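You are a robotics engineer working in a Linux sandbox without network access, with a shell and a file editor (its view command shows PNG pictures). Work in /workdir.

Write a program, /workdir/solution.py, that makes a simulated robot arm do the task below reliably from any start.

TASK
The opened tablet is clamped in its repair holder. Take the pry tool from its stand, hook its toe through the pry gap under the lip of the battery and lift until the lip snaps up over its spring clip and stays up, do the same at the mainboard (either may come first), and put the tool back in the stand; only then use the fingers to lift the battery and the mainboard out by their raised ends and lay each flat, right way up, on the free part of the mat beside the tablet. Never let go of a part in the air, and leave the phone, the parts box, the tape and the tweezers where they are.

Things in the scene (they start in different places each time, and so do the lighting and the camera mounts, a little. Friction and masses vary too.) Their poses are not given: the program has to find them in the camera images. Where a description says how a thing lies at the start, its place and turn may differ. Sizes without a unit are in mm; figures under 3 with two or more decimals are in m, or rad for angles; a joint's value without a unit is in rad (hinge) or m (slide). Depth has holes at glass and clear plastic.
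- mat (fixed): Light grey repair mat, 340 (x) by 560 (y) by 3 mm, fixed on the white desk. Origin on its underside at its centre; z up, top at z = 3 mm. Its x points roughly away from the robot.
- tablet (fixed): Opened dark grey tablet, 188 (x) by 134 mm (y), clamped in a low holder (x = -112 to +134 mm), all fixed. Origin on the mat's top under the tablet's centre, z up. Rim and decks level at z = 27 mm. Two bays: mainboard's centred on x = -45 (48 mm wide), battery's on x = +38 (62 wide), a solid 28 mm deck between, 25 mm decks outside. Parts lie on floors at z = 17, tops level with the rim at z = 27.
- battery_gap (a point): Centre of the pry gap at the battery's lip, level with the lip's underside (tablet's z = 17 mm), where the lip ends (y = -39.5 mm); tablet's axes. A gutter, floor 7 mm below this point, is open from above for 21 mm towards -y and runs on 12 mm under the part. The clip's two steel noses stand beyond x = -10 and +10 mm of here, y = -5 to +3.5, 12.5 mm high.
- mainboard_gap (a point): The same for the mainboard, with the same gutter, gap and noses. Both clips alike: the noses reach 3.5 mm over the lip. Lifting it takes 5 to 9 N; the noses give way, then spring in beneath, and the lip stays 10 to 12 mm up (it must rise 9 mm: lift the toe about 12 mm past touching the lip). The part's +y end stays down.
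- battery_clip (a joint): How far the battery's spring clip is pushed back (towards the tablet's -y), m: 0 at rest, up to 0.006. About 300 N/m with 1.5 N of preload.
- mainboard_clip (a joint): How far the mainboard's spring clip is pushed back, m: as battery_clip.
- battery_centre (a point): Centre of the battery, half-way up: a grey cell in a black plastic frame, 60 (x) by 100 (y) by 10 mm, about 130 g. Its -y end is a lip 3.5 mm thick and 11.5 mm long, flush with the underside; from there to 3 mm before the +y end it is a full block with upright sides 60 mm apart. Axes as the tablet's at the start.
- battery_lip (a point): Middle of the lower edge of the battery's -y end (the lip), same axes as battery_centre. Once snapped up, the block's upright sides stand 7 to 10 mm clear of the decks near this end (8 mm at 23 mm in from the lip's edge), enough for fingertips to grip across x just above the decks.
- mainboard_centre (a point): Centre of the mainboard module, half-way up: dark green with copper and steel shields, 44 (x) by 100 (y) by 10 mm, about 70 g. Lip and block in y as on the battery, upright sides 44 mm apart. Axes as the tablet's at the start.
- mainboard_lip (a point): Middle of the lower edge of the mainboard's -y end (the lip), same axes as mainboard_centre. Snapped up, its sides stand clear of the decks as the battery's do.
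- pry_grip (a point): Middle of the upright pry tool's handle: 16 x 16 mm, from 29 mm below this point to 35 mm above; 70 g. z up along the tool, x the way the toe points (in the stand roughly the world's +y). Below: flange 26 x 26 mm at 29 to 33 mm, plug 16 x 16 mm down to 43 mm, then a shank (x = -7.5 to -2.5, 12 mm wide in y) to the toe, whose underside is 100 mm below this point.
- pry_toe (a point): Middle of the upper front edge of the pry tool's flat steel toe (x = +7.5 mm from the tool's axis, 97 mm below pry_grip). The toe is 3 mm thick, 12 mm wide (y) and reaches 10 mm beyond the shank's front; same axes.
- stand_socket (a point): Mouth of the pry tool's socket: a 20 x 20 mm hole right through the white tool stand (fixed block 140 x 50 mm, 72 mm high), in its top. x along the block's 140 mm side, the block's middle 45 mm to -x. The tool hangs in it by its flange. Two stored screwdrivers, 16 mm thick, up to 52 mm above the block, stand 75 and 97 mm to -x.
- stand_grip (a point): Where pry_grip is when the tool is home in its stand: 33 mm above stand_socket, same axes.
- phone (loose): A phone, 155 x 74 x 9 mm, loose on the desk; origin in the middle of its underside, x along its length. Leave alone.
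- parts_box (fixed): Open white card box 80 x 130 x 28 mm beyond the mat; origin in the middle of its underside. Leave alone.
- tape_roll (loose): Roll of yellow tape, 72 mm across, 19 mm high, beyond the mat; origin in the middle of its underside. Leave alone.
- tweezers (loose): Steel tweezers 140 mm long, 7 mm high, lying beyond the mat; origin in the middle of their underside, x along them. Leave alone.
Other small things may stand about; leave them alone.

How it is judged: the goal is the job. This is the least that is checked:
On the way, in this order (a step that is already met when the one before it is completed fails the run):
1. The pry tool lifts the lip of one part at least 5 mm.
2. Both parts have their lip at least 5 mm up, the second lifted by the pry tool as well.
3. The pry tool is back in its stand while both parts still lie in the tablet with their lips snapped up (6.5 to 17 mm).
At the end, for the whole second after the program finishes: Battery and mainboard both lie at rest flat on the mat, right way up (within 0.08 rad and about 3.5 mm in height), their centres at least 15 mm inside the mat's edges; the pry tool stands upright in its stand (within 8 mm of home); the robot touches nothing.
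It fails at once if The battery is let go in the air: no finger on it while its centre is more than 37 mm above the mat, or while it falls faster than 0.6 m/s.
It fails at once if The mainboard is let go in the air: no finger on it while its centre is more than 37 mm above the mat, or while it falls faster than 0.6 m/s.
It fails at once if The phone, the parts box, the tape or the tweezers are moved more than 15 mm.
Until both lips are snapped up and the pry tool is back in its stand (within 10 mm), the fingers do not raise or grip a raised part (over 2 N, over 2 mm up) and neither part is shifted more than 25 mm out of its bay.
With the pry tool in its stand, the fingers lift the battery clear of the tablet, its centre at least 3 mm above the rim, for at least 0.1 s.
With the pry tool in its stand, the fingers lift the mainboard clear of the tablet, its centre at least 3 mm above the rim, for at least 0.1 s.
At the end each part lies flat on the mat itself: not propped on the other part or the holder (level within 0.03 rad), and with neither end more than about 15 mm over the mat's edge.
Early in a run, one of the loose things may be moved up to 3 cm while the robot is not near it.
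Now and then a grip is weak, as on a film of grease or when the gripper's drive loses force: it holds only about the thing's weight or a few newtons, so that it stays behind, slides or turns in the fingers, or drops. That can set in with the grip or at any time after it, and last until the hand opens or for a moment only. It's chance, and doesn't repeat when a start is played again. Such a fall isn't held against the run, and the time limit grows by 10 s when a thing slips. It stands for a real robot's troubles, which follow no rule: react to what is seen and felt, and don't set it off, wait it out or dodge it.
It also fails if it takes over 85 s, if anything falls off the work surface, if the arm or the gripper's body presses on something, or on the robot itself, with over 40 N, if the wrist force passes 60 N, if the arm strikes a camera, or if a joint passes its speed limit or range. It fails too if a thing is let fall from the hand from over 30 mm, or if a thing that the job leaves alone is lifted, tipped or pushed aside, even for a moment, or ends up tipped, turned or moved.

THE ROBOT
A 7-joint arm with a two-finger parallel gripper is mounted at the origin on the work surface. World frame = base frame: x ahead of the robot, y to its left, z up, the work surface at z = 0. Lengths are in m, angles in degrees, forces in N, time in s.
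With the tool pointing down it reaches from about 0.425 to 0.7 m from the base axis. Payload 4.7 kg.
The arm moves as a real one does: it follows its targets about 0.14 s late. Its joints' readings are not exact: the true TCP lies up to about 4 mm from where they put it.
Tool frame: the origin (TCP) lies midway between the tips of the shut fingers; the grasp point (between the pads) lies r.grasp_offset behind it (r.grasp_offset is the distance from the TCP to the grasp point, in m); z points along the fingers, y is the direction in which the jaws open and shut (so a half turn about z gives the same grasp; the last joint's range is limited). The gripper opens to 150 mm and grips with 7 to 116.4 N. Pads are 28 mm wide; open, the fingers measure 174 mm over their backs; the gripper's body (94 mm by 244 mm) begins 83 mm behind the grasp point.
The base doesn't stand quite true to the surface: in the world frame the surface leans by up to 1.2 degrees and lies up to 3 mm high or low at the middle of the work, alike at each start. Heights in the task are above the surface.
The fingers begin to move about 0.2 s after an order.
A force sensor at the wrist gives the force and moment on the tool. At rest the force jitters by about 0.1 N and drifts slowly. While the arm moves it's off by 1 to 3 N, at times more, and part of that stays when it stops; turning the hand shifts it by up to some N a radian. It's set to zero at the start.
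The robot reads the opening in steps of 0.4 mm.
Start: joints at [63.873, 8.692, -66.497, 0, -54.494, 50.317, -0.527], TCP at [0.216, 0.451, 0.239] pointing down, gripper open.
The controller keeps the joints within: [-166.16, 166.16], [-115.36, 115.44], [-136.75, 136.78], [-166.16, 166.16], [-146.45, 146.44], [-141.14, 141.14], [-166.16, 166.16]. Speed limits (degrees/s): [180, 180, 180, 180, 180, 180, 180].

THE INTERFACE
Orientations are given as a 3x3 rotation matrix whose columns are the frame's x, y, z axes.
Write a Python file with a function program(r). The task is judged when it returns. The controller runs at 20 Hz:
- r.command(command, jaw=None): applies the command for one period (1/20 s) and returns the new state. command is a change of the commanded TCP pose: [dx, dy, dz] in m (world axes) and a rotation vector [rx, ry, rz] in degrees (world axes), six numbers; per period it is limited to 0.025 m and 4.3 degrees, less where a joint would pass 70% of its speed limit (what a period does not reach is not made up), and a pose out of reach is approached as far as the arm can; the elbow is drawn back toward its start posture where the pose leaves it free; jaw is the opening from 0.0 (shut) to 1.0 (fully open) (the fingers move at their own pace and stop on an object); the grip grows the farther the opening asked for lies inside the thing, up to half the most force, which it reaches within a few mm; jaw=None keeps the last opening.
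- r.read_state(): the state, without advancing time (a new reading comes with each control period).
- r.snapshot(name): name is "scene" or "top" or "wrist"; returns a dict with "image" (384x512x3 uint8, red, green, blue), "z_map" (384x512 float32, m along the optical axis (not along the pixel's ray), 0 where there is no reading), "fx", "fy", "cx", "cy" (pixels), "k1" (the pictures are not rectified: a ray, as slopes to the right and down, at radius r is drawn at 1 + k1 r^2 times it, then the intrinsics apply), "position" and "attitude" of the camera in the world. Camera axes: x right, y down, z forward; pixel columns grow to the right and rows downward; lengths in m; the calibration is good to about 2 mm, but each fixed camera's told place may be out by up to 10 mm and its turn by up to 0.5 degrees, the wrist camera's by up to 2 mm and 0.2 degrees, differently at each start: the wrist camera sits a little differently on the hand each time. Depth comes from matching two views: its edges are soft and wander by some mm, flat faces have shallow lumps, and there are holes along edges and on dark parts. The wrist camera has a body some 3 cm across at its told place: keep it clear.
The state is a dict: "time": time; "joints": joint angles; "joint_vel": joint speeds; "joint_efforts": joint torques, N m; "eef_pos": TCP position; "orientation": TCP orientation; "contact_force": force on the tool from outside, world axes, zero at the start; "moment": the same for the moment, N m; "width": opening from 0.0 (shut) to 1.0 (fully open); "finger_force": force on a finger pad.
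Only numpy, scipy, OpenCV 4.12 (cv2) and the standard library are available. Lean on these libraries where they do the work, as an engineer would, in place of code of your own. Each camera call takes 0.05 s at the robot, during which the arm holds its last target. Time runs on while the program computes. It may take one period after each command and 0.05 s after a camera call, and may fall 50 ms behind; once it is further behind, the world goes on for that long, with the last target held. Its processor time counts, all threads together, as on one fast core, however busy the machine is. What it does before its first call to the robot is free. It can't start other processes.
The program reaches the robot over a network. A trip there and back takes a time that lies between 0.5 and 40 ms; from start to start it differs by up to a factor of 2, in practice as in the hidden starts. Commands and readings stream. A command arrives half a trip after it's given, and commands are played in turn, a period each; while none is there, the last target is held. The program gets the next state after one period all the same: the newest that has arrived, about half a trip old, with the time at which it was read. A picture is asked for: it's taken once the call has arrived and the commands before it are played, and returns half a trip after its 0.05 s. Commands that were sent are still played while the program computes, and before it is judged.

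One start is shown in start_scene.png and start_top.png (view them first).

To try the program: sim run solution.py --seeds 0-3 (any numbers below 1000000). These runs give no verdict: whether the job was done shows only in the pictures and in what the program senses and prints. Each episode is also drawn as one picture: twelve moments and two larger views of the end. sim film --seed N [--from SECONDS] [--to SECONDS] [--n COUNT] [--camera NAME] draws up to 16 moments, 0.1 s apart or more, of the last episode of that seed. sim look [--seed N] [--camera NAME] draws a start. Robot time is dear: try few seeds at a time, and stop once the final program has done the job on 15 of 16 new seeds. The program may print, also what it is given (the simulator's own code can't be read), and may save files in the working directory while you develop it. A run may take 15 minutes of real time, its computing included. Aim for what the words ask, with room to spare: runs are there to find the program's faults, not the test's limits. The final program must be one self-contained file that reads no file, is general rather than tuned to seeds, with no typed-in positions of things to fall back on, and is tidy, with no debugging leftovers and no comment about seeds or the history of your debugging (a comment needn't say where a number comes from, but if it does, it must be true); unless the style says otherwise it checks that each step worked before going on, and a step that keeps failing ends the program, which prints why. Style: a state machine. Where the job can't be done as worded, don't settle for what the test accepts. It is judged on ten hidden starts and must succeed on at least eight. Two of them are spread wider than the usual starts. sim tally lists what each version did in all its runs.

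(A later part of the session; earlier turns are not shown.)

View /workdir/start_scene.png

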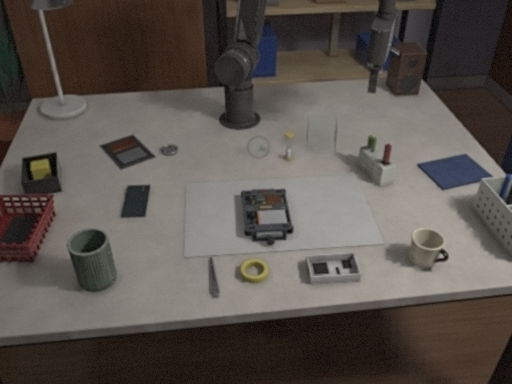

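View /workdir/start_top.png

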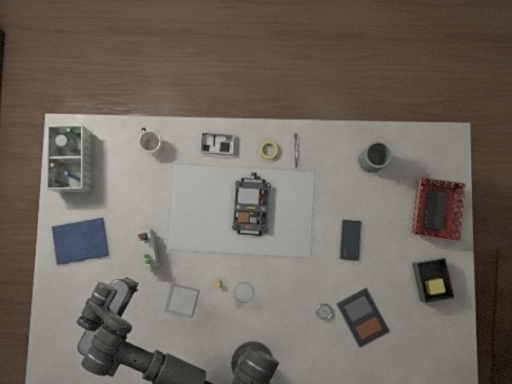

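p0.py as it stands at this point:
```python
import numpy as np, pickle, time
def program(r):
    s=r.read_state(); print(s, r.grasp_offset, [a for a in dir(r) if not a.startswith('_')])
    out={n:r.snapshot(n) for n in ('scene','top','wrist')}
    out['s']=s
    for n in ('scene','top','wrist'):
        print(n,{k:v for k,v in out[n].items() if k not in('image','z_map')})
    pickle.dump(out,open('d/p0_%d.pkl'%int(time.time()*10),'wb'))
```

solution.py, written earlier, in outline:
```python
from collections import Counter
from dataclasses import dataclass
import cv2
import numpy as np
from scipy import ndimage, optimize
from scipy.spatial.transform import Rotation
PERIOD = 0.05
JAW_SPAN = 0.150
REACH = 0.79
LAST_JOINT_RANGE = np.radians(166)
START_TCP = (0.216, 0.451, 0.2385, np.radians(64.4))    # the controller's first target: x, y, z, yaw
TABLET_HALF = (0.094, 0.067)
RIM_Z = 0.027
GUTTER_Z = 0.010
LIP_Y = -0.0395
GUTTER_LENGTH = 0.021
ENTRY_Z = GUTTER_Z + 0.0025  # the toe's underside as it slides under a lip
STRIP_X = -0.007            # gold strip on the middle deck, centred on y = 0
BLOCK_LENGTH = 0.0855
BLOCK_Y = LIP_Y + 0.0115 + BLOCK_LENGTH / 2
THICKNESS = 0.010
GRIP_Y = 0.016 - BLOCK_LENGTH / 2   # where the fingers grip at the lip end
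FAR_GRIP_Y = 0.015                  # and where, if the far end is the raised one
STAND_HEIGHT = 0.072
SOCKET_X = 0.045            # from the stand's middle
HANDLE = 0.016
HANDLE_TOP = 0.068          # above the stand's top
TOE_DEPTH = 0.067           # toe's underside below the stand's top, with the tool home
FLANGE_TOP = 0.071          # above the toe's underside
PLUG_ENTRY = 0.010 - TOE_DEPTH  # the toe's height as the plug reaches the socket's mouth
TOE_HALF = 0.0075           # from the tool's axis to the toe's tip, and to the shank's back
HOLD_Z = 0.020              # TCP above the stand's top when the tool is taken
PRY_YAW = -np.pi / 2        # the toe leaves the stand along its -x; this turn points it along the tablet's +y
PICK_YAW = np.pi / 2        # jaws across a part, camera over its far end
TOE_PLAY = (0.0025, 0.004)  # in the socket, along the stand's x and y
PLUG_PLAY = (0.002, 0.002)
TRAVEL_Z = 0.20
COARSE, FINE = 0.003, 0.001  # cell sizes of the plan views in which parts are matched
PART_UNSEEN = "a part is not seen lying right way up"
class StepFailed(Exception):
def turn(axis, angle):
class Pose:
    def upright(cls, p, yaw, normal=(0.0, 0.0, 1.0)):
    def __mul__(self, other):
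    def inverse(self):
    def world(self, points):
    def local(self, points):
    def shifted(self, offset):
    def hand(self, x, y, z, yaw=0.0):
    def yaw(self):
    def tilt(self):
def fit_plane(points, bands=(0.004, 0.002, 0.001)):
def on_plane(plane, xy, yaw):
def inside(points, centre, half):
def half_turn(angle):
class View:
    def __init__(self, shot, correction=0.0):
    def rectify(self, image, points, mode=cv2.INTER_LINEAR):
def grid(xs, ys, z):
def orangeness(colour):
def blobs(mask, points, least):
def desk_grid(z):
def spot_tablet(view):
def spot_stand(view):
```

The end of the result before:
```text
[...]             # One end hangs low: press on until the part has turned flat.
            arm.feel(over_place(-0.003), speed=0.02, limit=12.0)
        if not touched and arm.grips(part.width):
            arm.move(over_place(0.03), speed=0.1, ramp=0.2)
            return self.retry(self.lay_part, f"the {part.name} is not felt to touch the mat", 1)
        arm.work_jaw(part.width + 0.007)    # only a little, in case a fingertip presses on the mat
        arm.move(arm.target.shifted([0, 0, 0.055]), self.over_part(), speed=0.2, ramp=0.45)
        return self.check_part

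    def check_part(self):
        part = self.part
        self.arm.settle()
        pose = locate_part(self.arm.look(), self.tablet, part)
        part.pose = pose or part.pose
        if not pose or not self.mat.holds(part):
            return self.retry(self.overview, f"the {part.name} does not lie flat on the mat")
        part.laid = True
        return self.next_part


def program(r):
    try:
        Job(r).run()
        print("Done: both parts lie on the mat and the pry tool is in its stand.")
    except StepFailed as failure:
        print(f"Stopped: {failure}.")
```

```bash
cd /workdir; sed -n 350,700p solution.py; ls d/p0* > before.txt; sim run p0.py --seeds 115 | tail -3; ls -t d/p0* | head -1
```

```text
    half = (reach + 0.06, reach + 0.06)
    plan = appearance(view, around, half, cell)
    template = part.looks[cell]
    middle = (len(plan) - 1) / 2
    best = (-1.0, None)
    for yaw in yaws:
        turned = cv2.warpAffine(plan, cv2.getRotationMatrix2D((middle, middle), -np.degrees(yaw), 1), plan.shape[:2])
        scores = cv2.matchTemplate(turned, template, cv2.TM_CCOEFF_NORMED)
        if scores.max() > best[0]:
            corner = np.array(np.unravel_index(scores.argmax(), scores.shape))
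            xy = (corner + (np.array(template.shape[:2]) - 1) / 2 - middle) * cell
            best = (scores.max(), around * Pose.upright(turn("z", yaw) @ [*xy, 0], yaw))
    return best


def learn_looks(view, tablet, part):
    frame = tablet * Pose.upright([part.bay_x, BLOCK_Y, 0], 0.0)
    half = np.array([part.width, BLOCK_LENGTH]) / 2 + 0.004
    part.looks = {cell: appearance(view, frame, np.round(half / cell) * cell, cell) for cell in (COARSE, FINE)}


def locate_part(view, tablet, part, reach=0.0):
    """The part's frame: near where it was last known, else at any turn within reach of there."""
    known = tablet.inverse() * part.pose
    around = tablet * Pose.upright([*known.p[:2], 0], known.yaw)
    fine_yaws = np.radians(np.arange(-6, 6.1, 1.5))
    score, frame = match_part(view, part, around, 0.0, fine_yaws, FINE)
    if score < 0.7 and reach:
        _, around = match_part(view, part, around, reach, np.radians(np.arange(0, 360, 8)), COARSE)
        score, frame = match_part(view, part, around, 0.0, fine_yaws, FINE)
    if score < 0.55:
        return None
    return top_face(view, frame * Pose.upright([0, 0, RIM_Z], 0.0), part.width)


class Mat:
    """The bare mat round the tablet, as a grid in a frame on the mat's top."""

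    CELL = 0.004

    def __init__(self, view, tablet):
        points = tablet.local(view.points)
        bare = ~inside(points, (0.011, 0), (0.135, 0.085)) & (np.abs(points[..., 2]) < 0.007)
        plane = fit_plane(points[bare & inside(points, (0, 0), (0.10, 0.15))])
        bare &= np.abs(points[..., 2] - points[..., :2] @ plane[:2] - plane[2]) < 0.0012
        self.frame = tablet * on_plane(fit_plane(points[bare][::5], (0.001,)), (0, 0), 0.0)
        height = cv2.medianBlur(np.float32(np.nan_to_num(self.frame.local(view.points)[..., 2], nan=1.0)), 5)
        self.cells = grid(np.arange(-0.22, 0.22, self.CELL), np.arange(-0.38, 0.38, self.CELL), 0.0)
        level = np.abs(view.rectify(height, self.frame.world(self.cells), cv2.INTER_NEAREST)) < 0.0017
        self.free = ndimage.binary_opening(ndimage.binary_closing(level), np.ones((5, 5)))
        self.extent = np.zeros(self.free.shape, np.uint8)
        cv2.fillConvexPoly(self.extent, cv2.convexHull(cv2.findNonZero(np.uint8(self.free))), 1)

    def footprint(self, part, margin):
        cells = part.pose.local(self.frame.world(self.cells))
        return inside(cells, (0, -0.004), (part.width / 2 + margin, 0.05 + margin))

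    def holds(self, part):
        """Whether the part lies flat on the mat itself, inside its edges."""
        pose = self.frame.inverse() * part.pose
        return pose.tilt < 0.03 and abs(pose.p[2] - THICKNESS) < 0.004 and self.extent[self.footprint(part, 0)].all()

    def place_for(self, part, others, stand):
        """Frame for the part lying on the nearest free place with room for the fingers, or None."""
        free = self.free.copy()
        for other in others:
            free &= ~self.footprint(other, 0.005)
        room = np.int32(np.array([part.width + 0.065, 0.14]) / self.CELL) | 1
        fits = ndimage.minimum_filter(free, room, mode="constant")
        world = self.frame.world(self.cells)
        behind = np.cumsum(self.extent, axis=0) * self.CELL     # the hand's long body should stay over the mat
        cost = (np.linalg.norm(world - part.pose.p, axis=-1) + 3 * np.maximum(0, 0.14 - behind)
                + 3 * np.maximum(0, np.linalg.norm(world, axis=-1) - 0.68)
                + 3 * np.maximum(0, 0.2 - np.linalg.norm(world - stand, axis=-1)))
        if not fits.any():
            return None
        return self.frame * Pose.upright(self.cells[fits][cost[fits].argmin()] + [0, 0, THICKNESS], 0.0)


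# ---------------------------------------------------------------- moving

class Arm:
    """Smooth and guarded moves on top of the robot's stream of small steps."""

    def __init__(self, robot):
        self.robot = robot
        self.state = robot.read_state()
        self.target = Pose.upright([0, 0, 0], 0.0).hand(*START_TCP)
        self.jaw = 1.0
        self.forces = [self.state["contact_force"]]
        self.camera_offset = 0.0

    @property
    def pose(self):
        return Pose(self.state["eef_pos"], self.state["orientation"])

    @property
    def opening(self):
        return self.state["width"] * JAW_SPAN

    @property
    def firm(self):
        return self.state["finger_force"] > 15.0

    def force(self, count=1):
        return np.mean(self.forces[-count:], axis=0)

    def grips(self, width):
        return abs(self.opening - width) < 0.004

    def step(self, target):
        rotation = Rotation.from_matrix(target.R @ self.target.R.T).as_rotvec(degrees=True)
        self.state = self.robot.command(np.concatenate([target.p - self.target.p, rotation]), self.jaw)
        self.target = target
        self.forces.append(self.state["contact_force"])

    def wait(self, seconds):
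        for _ in range(round(seconds / PERIOD)):
            self.step(self.target)

    def path(self, goals, speed, ramp):
        """Poses, one a period, along straight lines through the goals, with ends and corners rounded.

        The speed is one number, or one for each leg.
        """
        start = self.target
        knots = np.array([[*pose.p, *Rotation.from_matrix(pose.R @ start.R.T).as_rotvec()]
                          for pose in (start, *goals)])
        legs = np.diff(knots, axis=0)
        travel, spin = np.linalg.norm(legs[:, :3], axis=1), np.linalg.norm(legs[:, 3:], axis=1)
        swing = spin + travel / 0.45        # the last joint also undoes the base's turn
        times = np.maximum.reduce([travel / speed, spin / 1.3, swing / 1.7])
        times = np.concatenate([[0], np.cumsum(times + 1e-6)]) / PERIOD
        window = np.hanning(round(ramp / PERIOD) + 3)[1:-1]
        ticks = np.arange(2 - len(window), np.ceil(times[-1]) + len(window))
        rows = np.column_stack([np.convolve(np.interp(ticks, times, column), window / window.sum(), "valid")
                                for column in knots.T])
        return [Pose(row[:3], Rotation.from_rotvec(row[3:]).as_matrix() @ start.R) for row in rows]

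    def move(self, *goals, speed=0.38, ramp=0.6):
        for pose in self.path(goals, speed, ramp):
            self.step(pose)

    def settle(self, tolerance=0.004):
        """Wait until the arm is within the tolerance of its target and its drift keeps it there.

        The base joint floats in its play for a while after a stop, so a few mm may remain when the wait ends.
        """
        for _ in range(3):
            trail = [self.pose.p] * 2
            for _ in range(32):
                self.step(self.target)
                trail.append(self.pose.p)
                error = trail[-1] - self.target.p
                ahead = error + 4 * (trail[-1] - trail[-3])
                if np.linalg.norm(np.array([error, ahead]) * [1, 1, 0.5], axis=1).max() < tolerance:
                    return
            if np.linalg.norm(error) < 0.005:
                return
            goal, self.target = self.target, self.pose      # the controller dropped part of a move: make it up
            self.move(goal, speed=0.1)
        raise StepFailed("the arm does not reach its target")

    def feel(self, *goals, speed, limit):
        """Move straight through the goals unless more than the limiting force resists; True if it did."""
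        rest = self.force(4)
        goal = goals[-1]
        heading = (goal.p - self.target.p) / max(np.linalg.norm(goal.p - self.target.p), 1e-9)
        for pose in self.path(goals, speed, 0.15) + [goal] * 16:
            self.step(pose)
            if (rest - self.force()) @ heading > limit:
                self.step(pose.shifted(heading * ((self.pose.p - pose.p) @ heading - 0.0005)))
                return True
            if pose is goal and (goal.p - self.pose.p) @ heading < 0.0007:
                break
        return False

    def set_jaw(self, opening):
        self.jaw = opening / JAW_SPAN

    def work_jaw(self, opening):
        """Open or shut the fingers and wait until they stand."""
        self.set_jaw(opening)
        self.wait(0.35)
        for _ in range(20):
            before = self.opening
            self.wait(0.1)
            if abs(self.opening - before) < 0.0006:
                break

    def look(self):
        shot = self.robot.snapshot("wrist")
        self.state = self.robot.read_state()
        return View(shot, -self.camera_offset * self.pose.R[:, 1])


# ---------------------------------------------------------------- the job

class SocketSearch:
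    """Belief about where the socket lies round its measured place, narrowed each time the tool is blocked."""

    def __init__(self):
        axis = np.linspace(-0.01, 0.01, 41)
        self.cells = grid(axis, axis, 0.0)[..., :2]
        self.belief = 1 / (1 + (self.cells ** 2).sum(axis=-1) / 0.002 ** 2) ** 2

    def best(self):
        return self.cells.reshape(-1, 2)[ndimage.uniform_filter(self.belief, 5).argmax()]

    def rule_out(self, place, play):
        self.belief[inside(self.cells, place, np.array(play) - 0.0004)] *= 0.02


@dataclass(eq=False)
class Part:
    name: str
    bay_x: float
    bay_width: float
    width: float
    looks: dict = None      # plan views, learnt while it lies in its bay
    pose: Pose = None       # where it was last seen or put
    raised: bool = False
    laid: bool = False


class Job:
    """The state machine: each state is a method that returns the next state, or None when the job is done."""

    def __init__(self, robot):
        self.robot = robot
        self.arm = Arm(robot)
        self.parts = [Part("mainboard", -0.045, 0.048, 0.044), Part("battery", 0.038, 0.062, 0.060)]
        self.part = None        # the part being worked on
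        self.held = None        # its frame in the hand's
        self.by_lip = True      # whether it is held at its lip end
        self.tablet = None
        self.socket = None
        self.handle = None      # like the socket's frame, but under where the tool now stands
        self.mat = None
        self.toe = None         # middle of the held tool's underside in the hand's frame
        self.aim = 0.0          # correction, along the tablet's y, to where the toe enters a gap
        self.entry_z = ENTRY_Z  # likewise corrected by what the toe feels
        self.grip_z = -0.0125   # fingertips in the part's frame; below the decks until those have been felt
        self.failures = Counter()

    def run(self):
        state = self.survey
        while state:
            print(f"{self.arm.state['time']:5.1f} s  {state.__name__}")
            state = state()

    def count_failure(self, why, limit=3):
        self.failures[why] += 1
        if self.failures[why] > limit:
            raise StepFailed(why)
        print(f"         {why}")

    def retry(self, state, why, limit=3):
        """Go on with the given state, unless this failure has come too often."""
        self.count_failure(why, limit)
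        return state

    # Waypoints and checks shared by the states.

    def above(self, height):
        """The present target, raised to at least this height."""
        return self.arm.target.shifted([0, 0, max(0.0, height - self.arm.target.p[2])])

    def over_stand(self, height=0.09):
        """Camera above the socket."""
        return self.socket.hand(-0.075, -0.02, height)

    def toe_at_socket(self, x, y, z):
        return self.socket.hand(x, y, z) * self.toe.inverse()

    def beside_stand(self):
        """On the tablet's side of the socket, which keeps a held tool off the screwdrivers."""
        return self.toe_at_socket(-0.01, np.copysign(0.06, self.socket.local(self.tablet.p)[1]), 0.04)

    def toe_at_gap(self, y, z):
        """The toe y beyond the middle of the present part's gap, its underside at the tablet's z."""
        middle = LIP_Y - GUTTER_LENGTH / 2 + self.aim
        return self.tablet.hand(self.part.bay_x, middle + y, z, PRY_YAW) * self.toe.inverse()

    def toe_in(self, frame):
        return frame.local(self.arm.pose.world(self.toe.p))

    def tool_slipped(self, view):
        """Whether the grip is weak or the tool has slid or turned in it; its new place in the hand is kept."""
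        if not self.arm.grips(HANDLE):
            raise StepFailed("the pry tool has fallen out of the hand")
        toe = measure_toe(view, self.arm.pose, self.toe, self.robot.grasp_offset)
        if toe is not self.toe:
            toe = measure_toe(self.arm.look(), self.arm.pose, self.toe, self.robot.grasp_offset)
        slipped, self.toe = toe is not self.toe, toe
        return slipped or not self.arm.firm

    # Fetching the tool.

    def survey(self):
        view = View(self.robot.snapshot("top"))
        self.tablet = self.tablet or spot_tablet(view)
        self.socket = spot_stand(view)
        if not self.tablet:
            return self.retry(self.survey, "the tablet is not seen")
        if not self.socket:
            self.arm.move(self.tablet.hand(-0.05, 0, TRAVEL_Z))
            return self.retry(self.survey, "the stand is not seen")
        start, goal = self.arm.target, self.over_stand(TRAVEL_Z - STAND_HEIGHT)
        middle = (start.p + goal.p) / 2
        middle[:2] *= max(1.0, 0.42 / np.linalg.norm(middle[:2]))       # keep away from the base
        halfway = Pose(middle, Rotation.from_matrix([start.R, goal.R]).mean().as_matrix())
        self.arm.move(halfway, goal, self.over_stand())
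        return self.calibrate

    def calibrate(self):
        self.arm.settle(0.002)
        offset = jaw_offset(self.arm.look(), self.arm.pose)
        if offset is None:
            return self.retry(self.calibrate, "the finger pads are not seen")
        self.arm.camera_offset = offset
        return self.find_tool

    def find_tool(self):
        handle = measure_socket(self.arm.look(), self.socket)
        if not handle:
            return self.retry(self.find_tool, "the pry tool is not seen standing in its stand")
        if not self.handle:
            self.socket = handle
        self.handle = Pose(handle.p, self.socket.R)
        if np.linalg.norm(self.handle.p - self.socket.p) > 0.006:
            raise StepFailed("the pry tool stands askew in its stand")
        return self.overview if all(part.raised for part in self.parts) else self.take_tool

    def take_tool(self):
        arm = self.arm
        self.aim, self.entry_z = 0.0, ENTRY_Z
        arm.set_jaw(0.04)
        arm.move(self.handle.hand(0, 0, 0.085), self.handle.hand(0, 0, HOLD_Z), speed=0.2, ramp=0.5)
        arm.settle(0.002)
        arm.work_jaw(0.0)
        if not (arm.grips(HANDLE) and arm.firm):
            return self.retry(self.leave_tool, "the fingers did not get a firm grip on the pry tool")
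        self.toe = Pose(arm.pose.local(self.handle.world([0, 0, -TOE_DEPTH])) * [1, 0, 1], np.eye(3))
        arm.move(self.toe_at_socket(0, 0, 0.022), speed=0.13, ramp=0.3)
        arm.settle()
        if not arm.grips(HANDLE):
            return self.retry(self.leave_tool, "the pry tool stayed behind")
        if self.tool_slipped(arm.look()):
            return self.retry(self.stow_tool, "the pry tool slipped in the fingers")
        arm.move(self.beside_stand(), self.tablet.hand(-0.02, 0.085, TRAVEL_Z - 0.02, PRY_YAW), self.over_gaps())
           [-0.42606069, -0.87205203, -0.24082679],
           [-0.00544622,  0.26866428, -0.96321848]])}
1 run
d/p0_17992204318.pkl
```

```bash
cd /workdir; cat > ss.py <<'E'
import glob,pickle,numpy as np,cv2,sys
from solution import *
for f in sorted(glob.glob('d/p0_*.pkl')):
    d=pickle.load(open(f,'rb')); view=View(d['top'])
    points = desk_grid(STAND_HEIGHT)
    colour = view.rectify(view.colour, points)
    height = view.rectify(view.points[..., 2], points, cv2.INTER_NEAREST)
    grey = colour.mean(axis=-1)
    red = (colour[..., 0] - colour[..., 1]) / (colour.sum(axis=-1) + 30)
    red = red > np.nanmedian(red) + 0.04
    s=spot_stand(view); t=spot_tablet(view)
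    print(f, None if s is None else s.p.round(3), 'tab',t.p.round(3), round(t.yaw,2))
    for pixels, centre, yaw, size in blobs((height > 0.04) & (height < 0.14), points, 250):
        socket = Pose.upright([*centre, STAND_HEIGHT], yaw) * Pose.upright([SOCKET_X, 0, 0], 0.0)
        misfit = np.abs(size - [0.135, 0.052]).sum()
        if misfit<0.12: print('    ',centre.round(3),round(yaw,2),size.round(3),'mis %.3f'%misfit,'red',np.count_nonzero(red & inside(points, socket.p, (0.04, 0.04))),'br %.2f'%(np.nanmedian(grey[pixels])/np.nanmedian(grey)),'h %.3f'%np.nanmedian(height[pixels]),'r %.2f'%np.linalg.norm(socket.p[:2]))
cv2.imwrite('a.png',cv2.resize(d['top']['image'][...,::-1],None,fx=2.5,fy=2.5))
E
python3 ss.py
```

View /workdir/a.png

```text
d/p0_17992166267.pkl [ 0.469 -0.442  0.072] tab [0.455 0.106 0.003] -0.04
     [ 0.425 -0.449] 0.16 [0.125 0.046] mis 0.016 red 51 br 0.86 h 0.062 r 0.64
d/p0_17992166270.pkl [0.433 0.489 0.072] tab [ 0.648 -0.037  0.003] 0.06
     [0.393 0.469] 0.46 [0.134 0.059] mis 0.008 red 52 br 1.00 h 0.067 r 0.65
     [ 0.792 -0.462] -0.96 [0.125 0.093] mis 0.051 red 0 br 0.67 h 0.070 r 0.96
d/p0_17992166271.pkl [0.47  0.355 0.072] tab [ 0.596 -0.129  0.003] -0.2
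     [ 0.306 -0.662] -1.11 [0.08 0.05] mis 0.057 red 145 br 0.52 h 0.050 r 0.77
     [0.428 0.371] -0.38 [0.134 0.056] mis 0.005 red 59 br 1.01 h 0.068 r 0.59
     [0.756 0.654] 0.08 [0.228 0.049] mis 0.096 red 0 br 0.78 h 0.066 r 1.04
d/p0_17992166276.pkl [ 0.575 -0.423  0.072] tab [0.512 0.015 0.003] -0.33
     [ 0.535 -0.403] -0.47 [0.129 0.053] mis 0.006 red 74 br 0.98 h 0.068 r 0.71
     [ 0.772 -0.432] 1.07 [0.069 0.037] mis 0.082 red 0 br 0.58 h 0.077 r 0.88
     [ 0.833 -0.486] 0.64 [0.079 0.046] mis 0.061 red 0 br 0.31 h 0.079 r 0.98
d/p0_17992166598.pkl [0.61  0.326 0.072] tab [ 0.561 -0.079  0.003] 0.08
     [0.566 0.317] 0.21 [0.139 0.041] mis 0.014 red 29 br 1.08 h 0.063 r 0.69
     [0.72  0.655] 0.07 [0.173 0.03 ] mis 0.061 red 0 br 0.86 h 0.062 r 1.01
     [ 0.773 -0.428] 0.47 [0.076 0.034] mis 0.076 red 0 br 0.61 h 0.076 r 0.91
d/p0_17992166600.pkl [ 0.478 -0.416  0.072] tab [ 0.45  -0.08   0.003] -0.27
     [ 0.298 -0.673] 1.17 [0.058 0.042] mis 0.088 red 25 br 0.78 h 0.046 r 0.71
     [ 0.434 -0.427] 0.24 [0.137 0.057] mis 0.007 red 68 br 0.93 h 0.063 r 0.63
     [0.766 0.661] 0.08 [0.219 0.04 ] mis 0.096 red 0 br 0.73 h 0.069 r 1.05
     [ 0.755 -0.418] 0.59 [0.088 0.037] mis 0.062 red 0 br 0.67 h 0.076 r 0.88
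     [ 0.807 -0.483] 0.81 [0.096 0.035] mis 0.056 red 0 br 0.44 h 0.077 r 0.95
d/p0_17992166637.pkl [0.49  0.465 0.072] tab [0.518 0.064 0.003] -0.02
     [ 0.31  -0.677] -1.5 [0.053 0.044] mis 0.090 red 0 br 0.80 h 0.049 r 0.79
     [0.445 0.472] -0.16 [0.125 0.057] mis 0.015 red 49 br 0.87 h 0.070 r 0.68
     [ 0.817 -0.492] 0.84 [0.088 0.036] mis 0.063 red 0 br 0.35 h 0.085 r 0.96
d/p0_17992166647.pkl [ 0.582 -0.295  0.072] tab [0.618 0.116 0.003] -0.26
     [ 0.317 -0.67 ] -1.44 [0.059 0.039] mis 0.089 red 127 br 0.78 h 0.050 r 0.78
     [ 0.539 -0.306] 0.24 [0.121 0.052] mis 0.015 red 64 br 0.96 h 0.069 r 0.65
     [ 0.771 -0.427] 0.83 [0.092 0.038] mis 0.057 red 0 br 0.58 h 0.072 r 0.89
     [0.868 0.675] 0.32 [0.084 0.035] mis 0.068 red 0 br 0.78 h 0.065 r 1.14
d/p0_17992166650.pkl [ 0.482 -0.472  0.072] tab [ 0.546 -0.115  0.003] -0.3
     [ 0.439 -0.486] 0.31 [0.138 0.059] mis 0.010 red 66 br 0.98 h 0.072 r 0.67
     [0.853 0.43 ] -0.93 [0.061 0.043] mis 0.083 red 0 br 0.74 h 0.055 r 0.96
d/p0_17992166651.pkl [0.416 0.51  0.072] tab [ 0.546 -0.003  0.003] -0.29
     [ 0.296 -0.68 ] -0.14 [0.056 0.045] mis 0.085 red 0 br 0.82 h 0.057 r 0.77
     [0.373 0.497] 0.3 [0.142 0.056] mis 0.011 red 45 br 0.88 h 0.075 r 0.66
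     [ 0.781 -0.453] -0.73 [0.107 0.091] mis 0.067 red 0 br 0.39 h 0.065 r 0.95
d/p0_17992166681.pkl [0.526 0.488 0.072] tab [0.544 0.055 0.003] -0.26
     [0.482 0.499] -0.25 [0.13  0.052] mis 0.005 red 63 br 0.95 h 0.072 r 0.72
     [ 0.799 -0.443] -0.9 [0.14  0.093] mis 0.046 red 0 br 0.52 h 0.079 r 0.96
d/p0_17992166697.pkl [ 0.442 -0.437  0.072] tab [ 0.517 -0.109  0.003] 0.05
     [ 0.319 -0.675] 0.32 [0.065 0.052] mis 0.070 red 0 br 0.76 h 0.048 r 0.75
     [ 0.397 -0.437] -0.0 [0.145 0.057] mis 0.015 red 52 br 0.92 h 0.080 r 0.62
     [ 0.513 -0.086] 0.22 [0.168 0.095] mis 0.077 red 0 br 0.61 h 0.042 r 0.56
     [0.779 0.668] 0.09 [0.241 0.045] mis 0.113 red 0 br 0.77 h 0.081 r 1.06
     [ 0.829 -0.471] 0.76 [0.09  0.048] mis 0.050 red 0 br 0.34 h 0.085 r 0.97
     [0.861 0.447] -0.72 [0.079 0.041] mis 0.067 red 0 br 0.76 h 0.053 r 0.99
d/p0_17992166706.pkl [0.465 0.517 0.072] tab [ 0.496 -0.129  0.003] -0.15
     [ 0.292 -0.658] -0.95 [0.103 0.047] mis 0.037 red 0 br 0.74 h 0.051 r 0.76
     [0.426 0.495] 0.52 [0.122 0.062] mis 0.023 red 29 br 0.93 h 0.077 r 0.70
     [ 0.471 -0.115] 0.19 [0.167 0.08 ] mis 0.060 red 17 br 0.66 h 0.041 r 0.53
     [0.847 0.439] -0.69 [0.075 0.042] mis 0.070 red 0 br 0.76 h 0.049 r 0.97
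d/p0_17992204318.pkl None tab [ 0.52  -0.066  0.003] -0.05
     [ 0.304 -0.666] -0.94 [0.092 0.049] mis 0.046 red 0 br 0.68 h 0.057 r 0.78
     [0.447 0.305] 0.11 [0.138 0.059] mis 0.010 red 10 br 1.01 h 0.078 r 0.58
     [ 0.489 -0.038] 0.12 [0.139 0.067] mis 0.019 red 39 br 0.67 h 0.042 r 0.53
     [ 0.824 -0.483] 0.96 [0.096 0.048] mis 0.043 red 0 br 0.47 h 0.081 r 0.96
```

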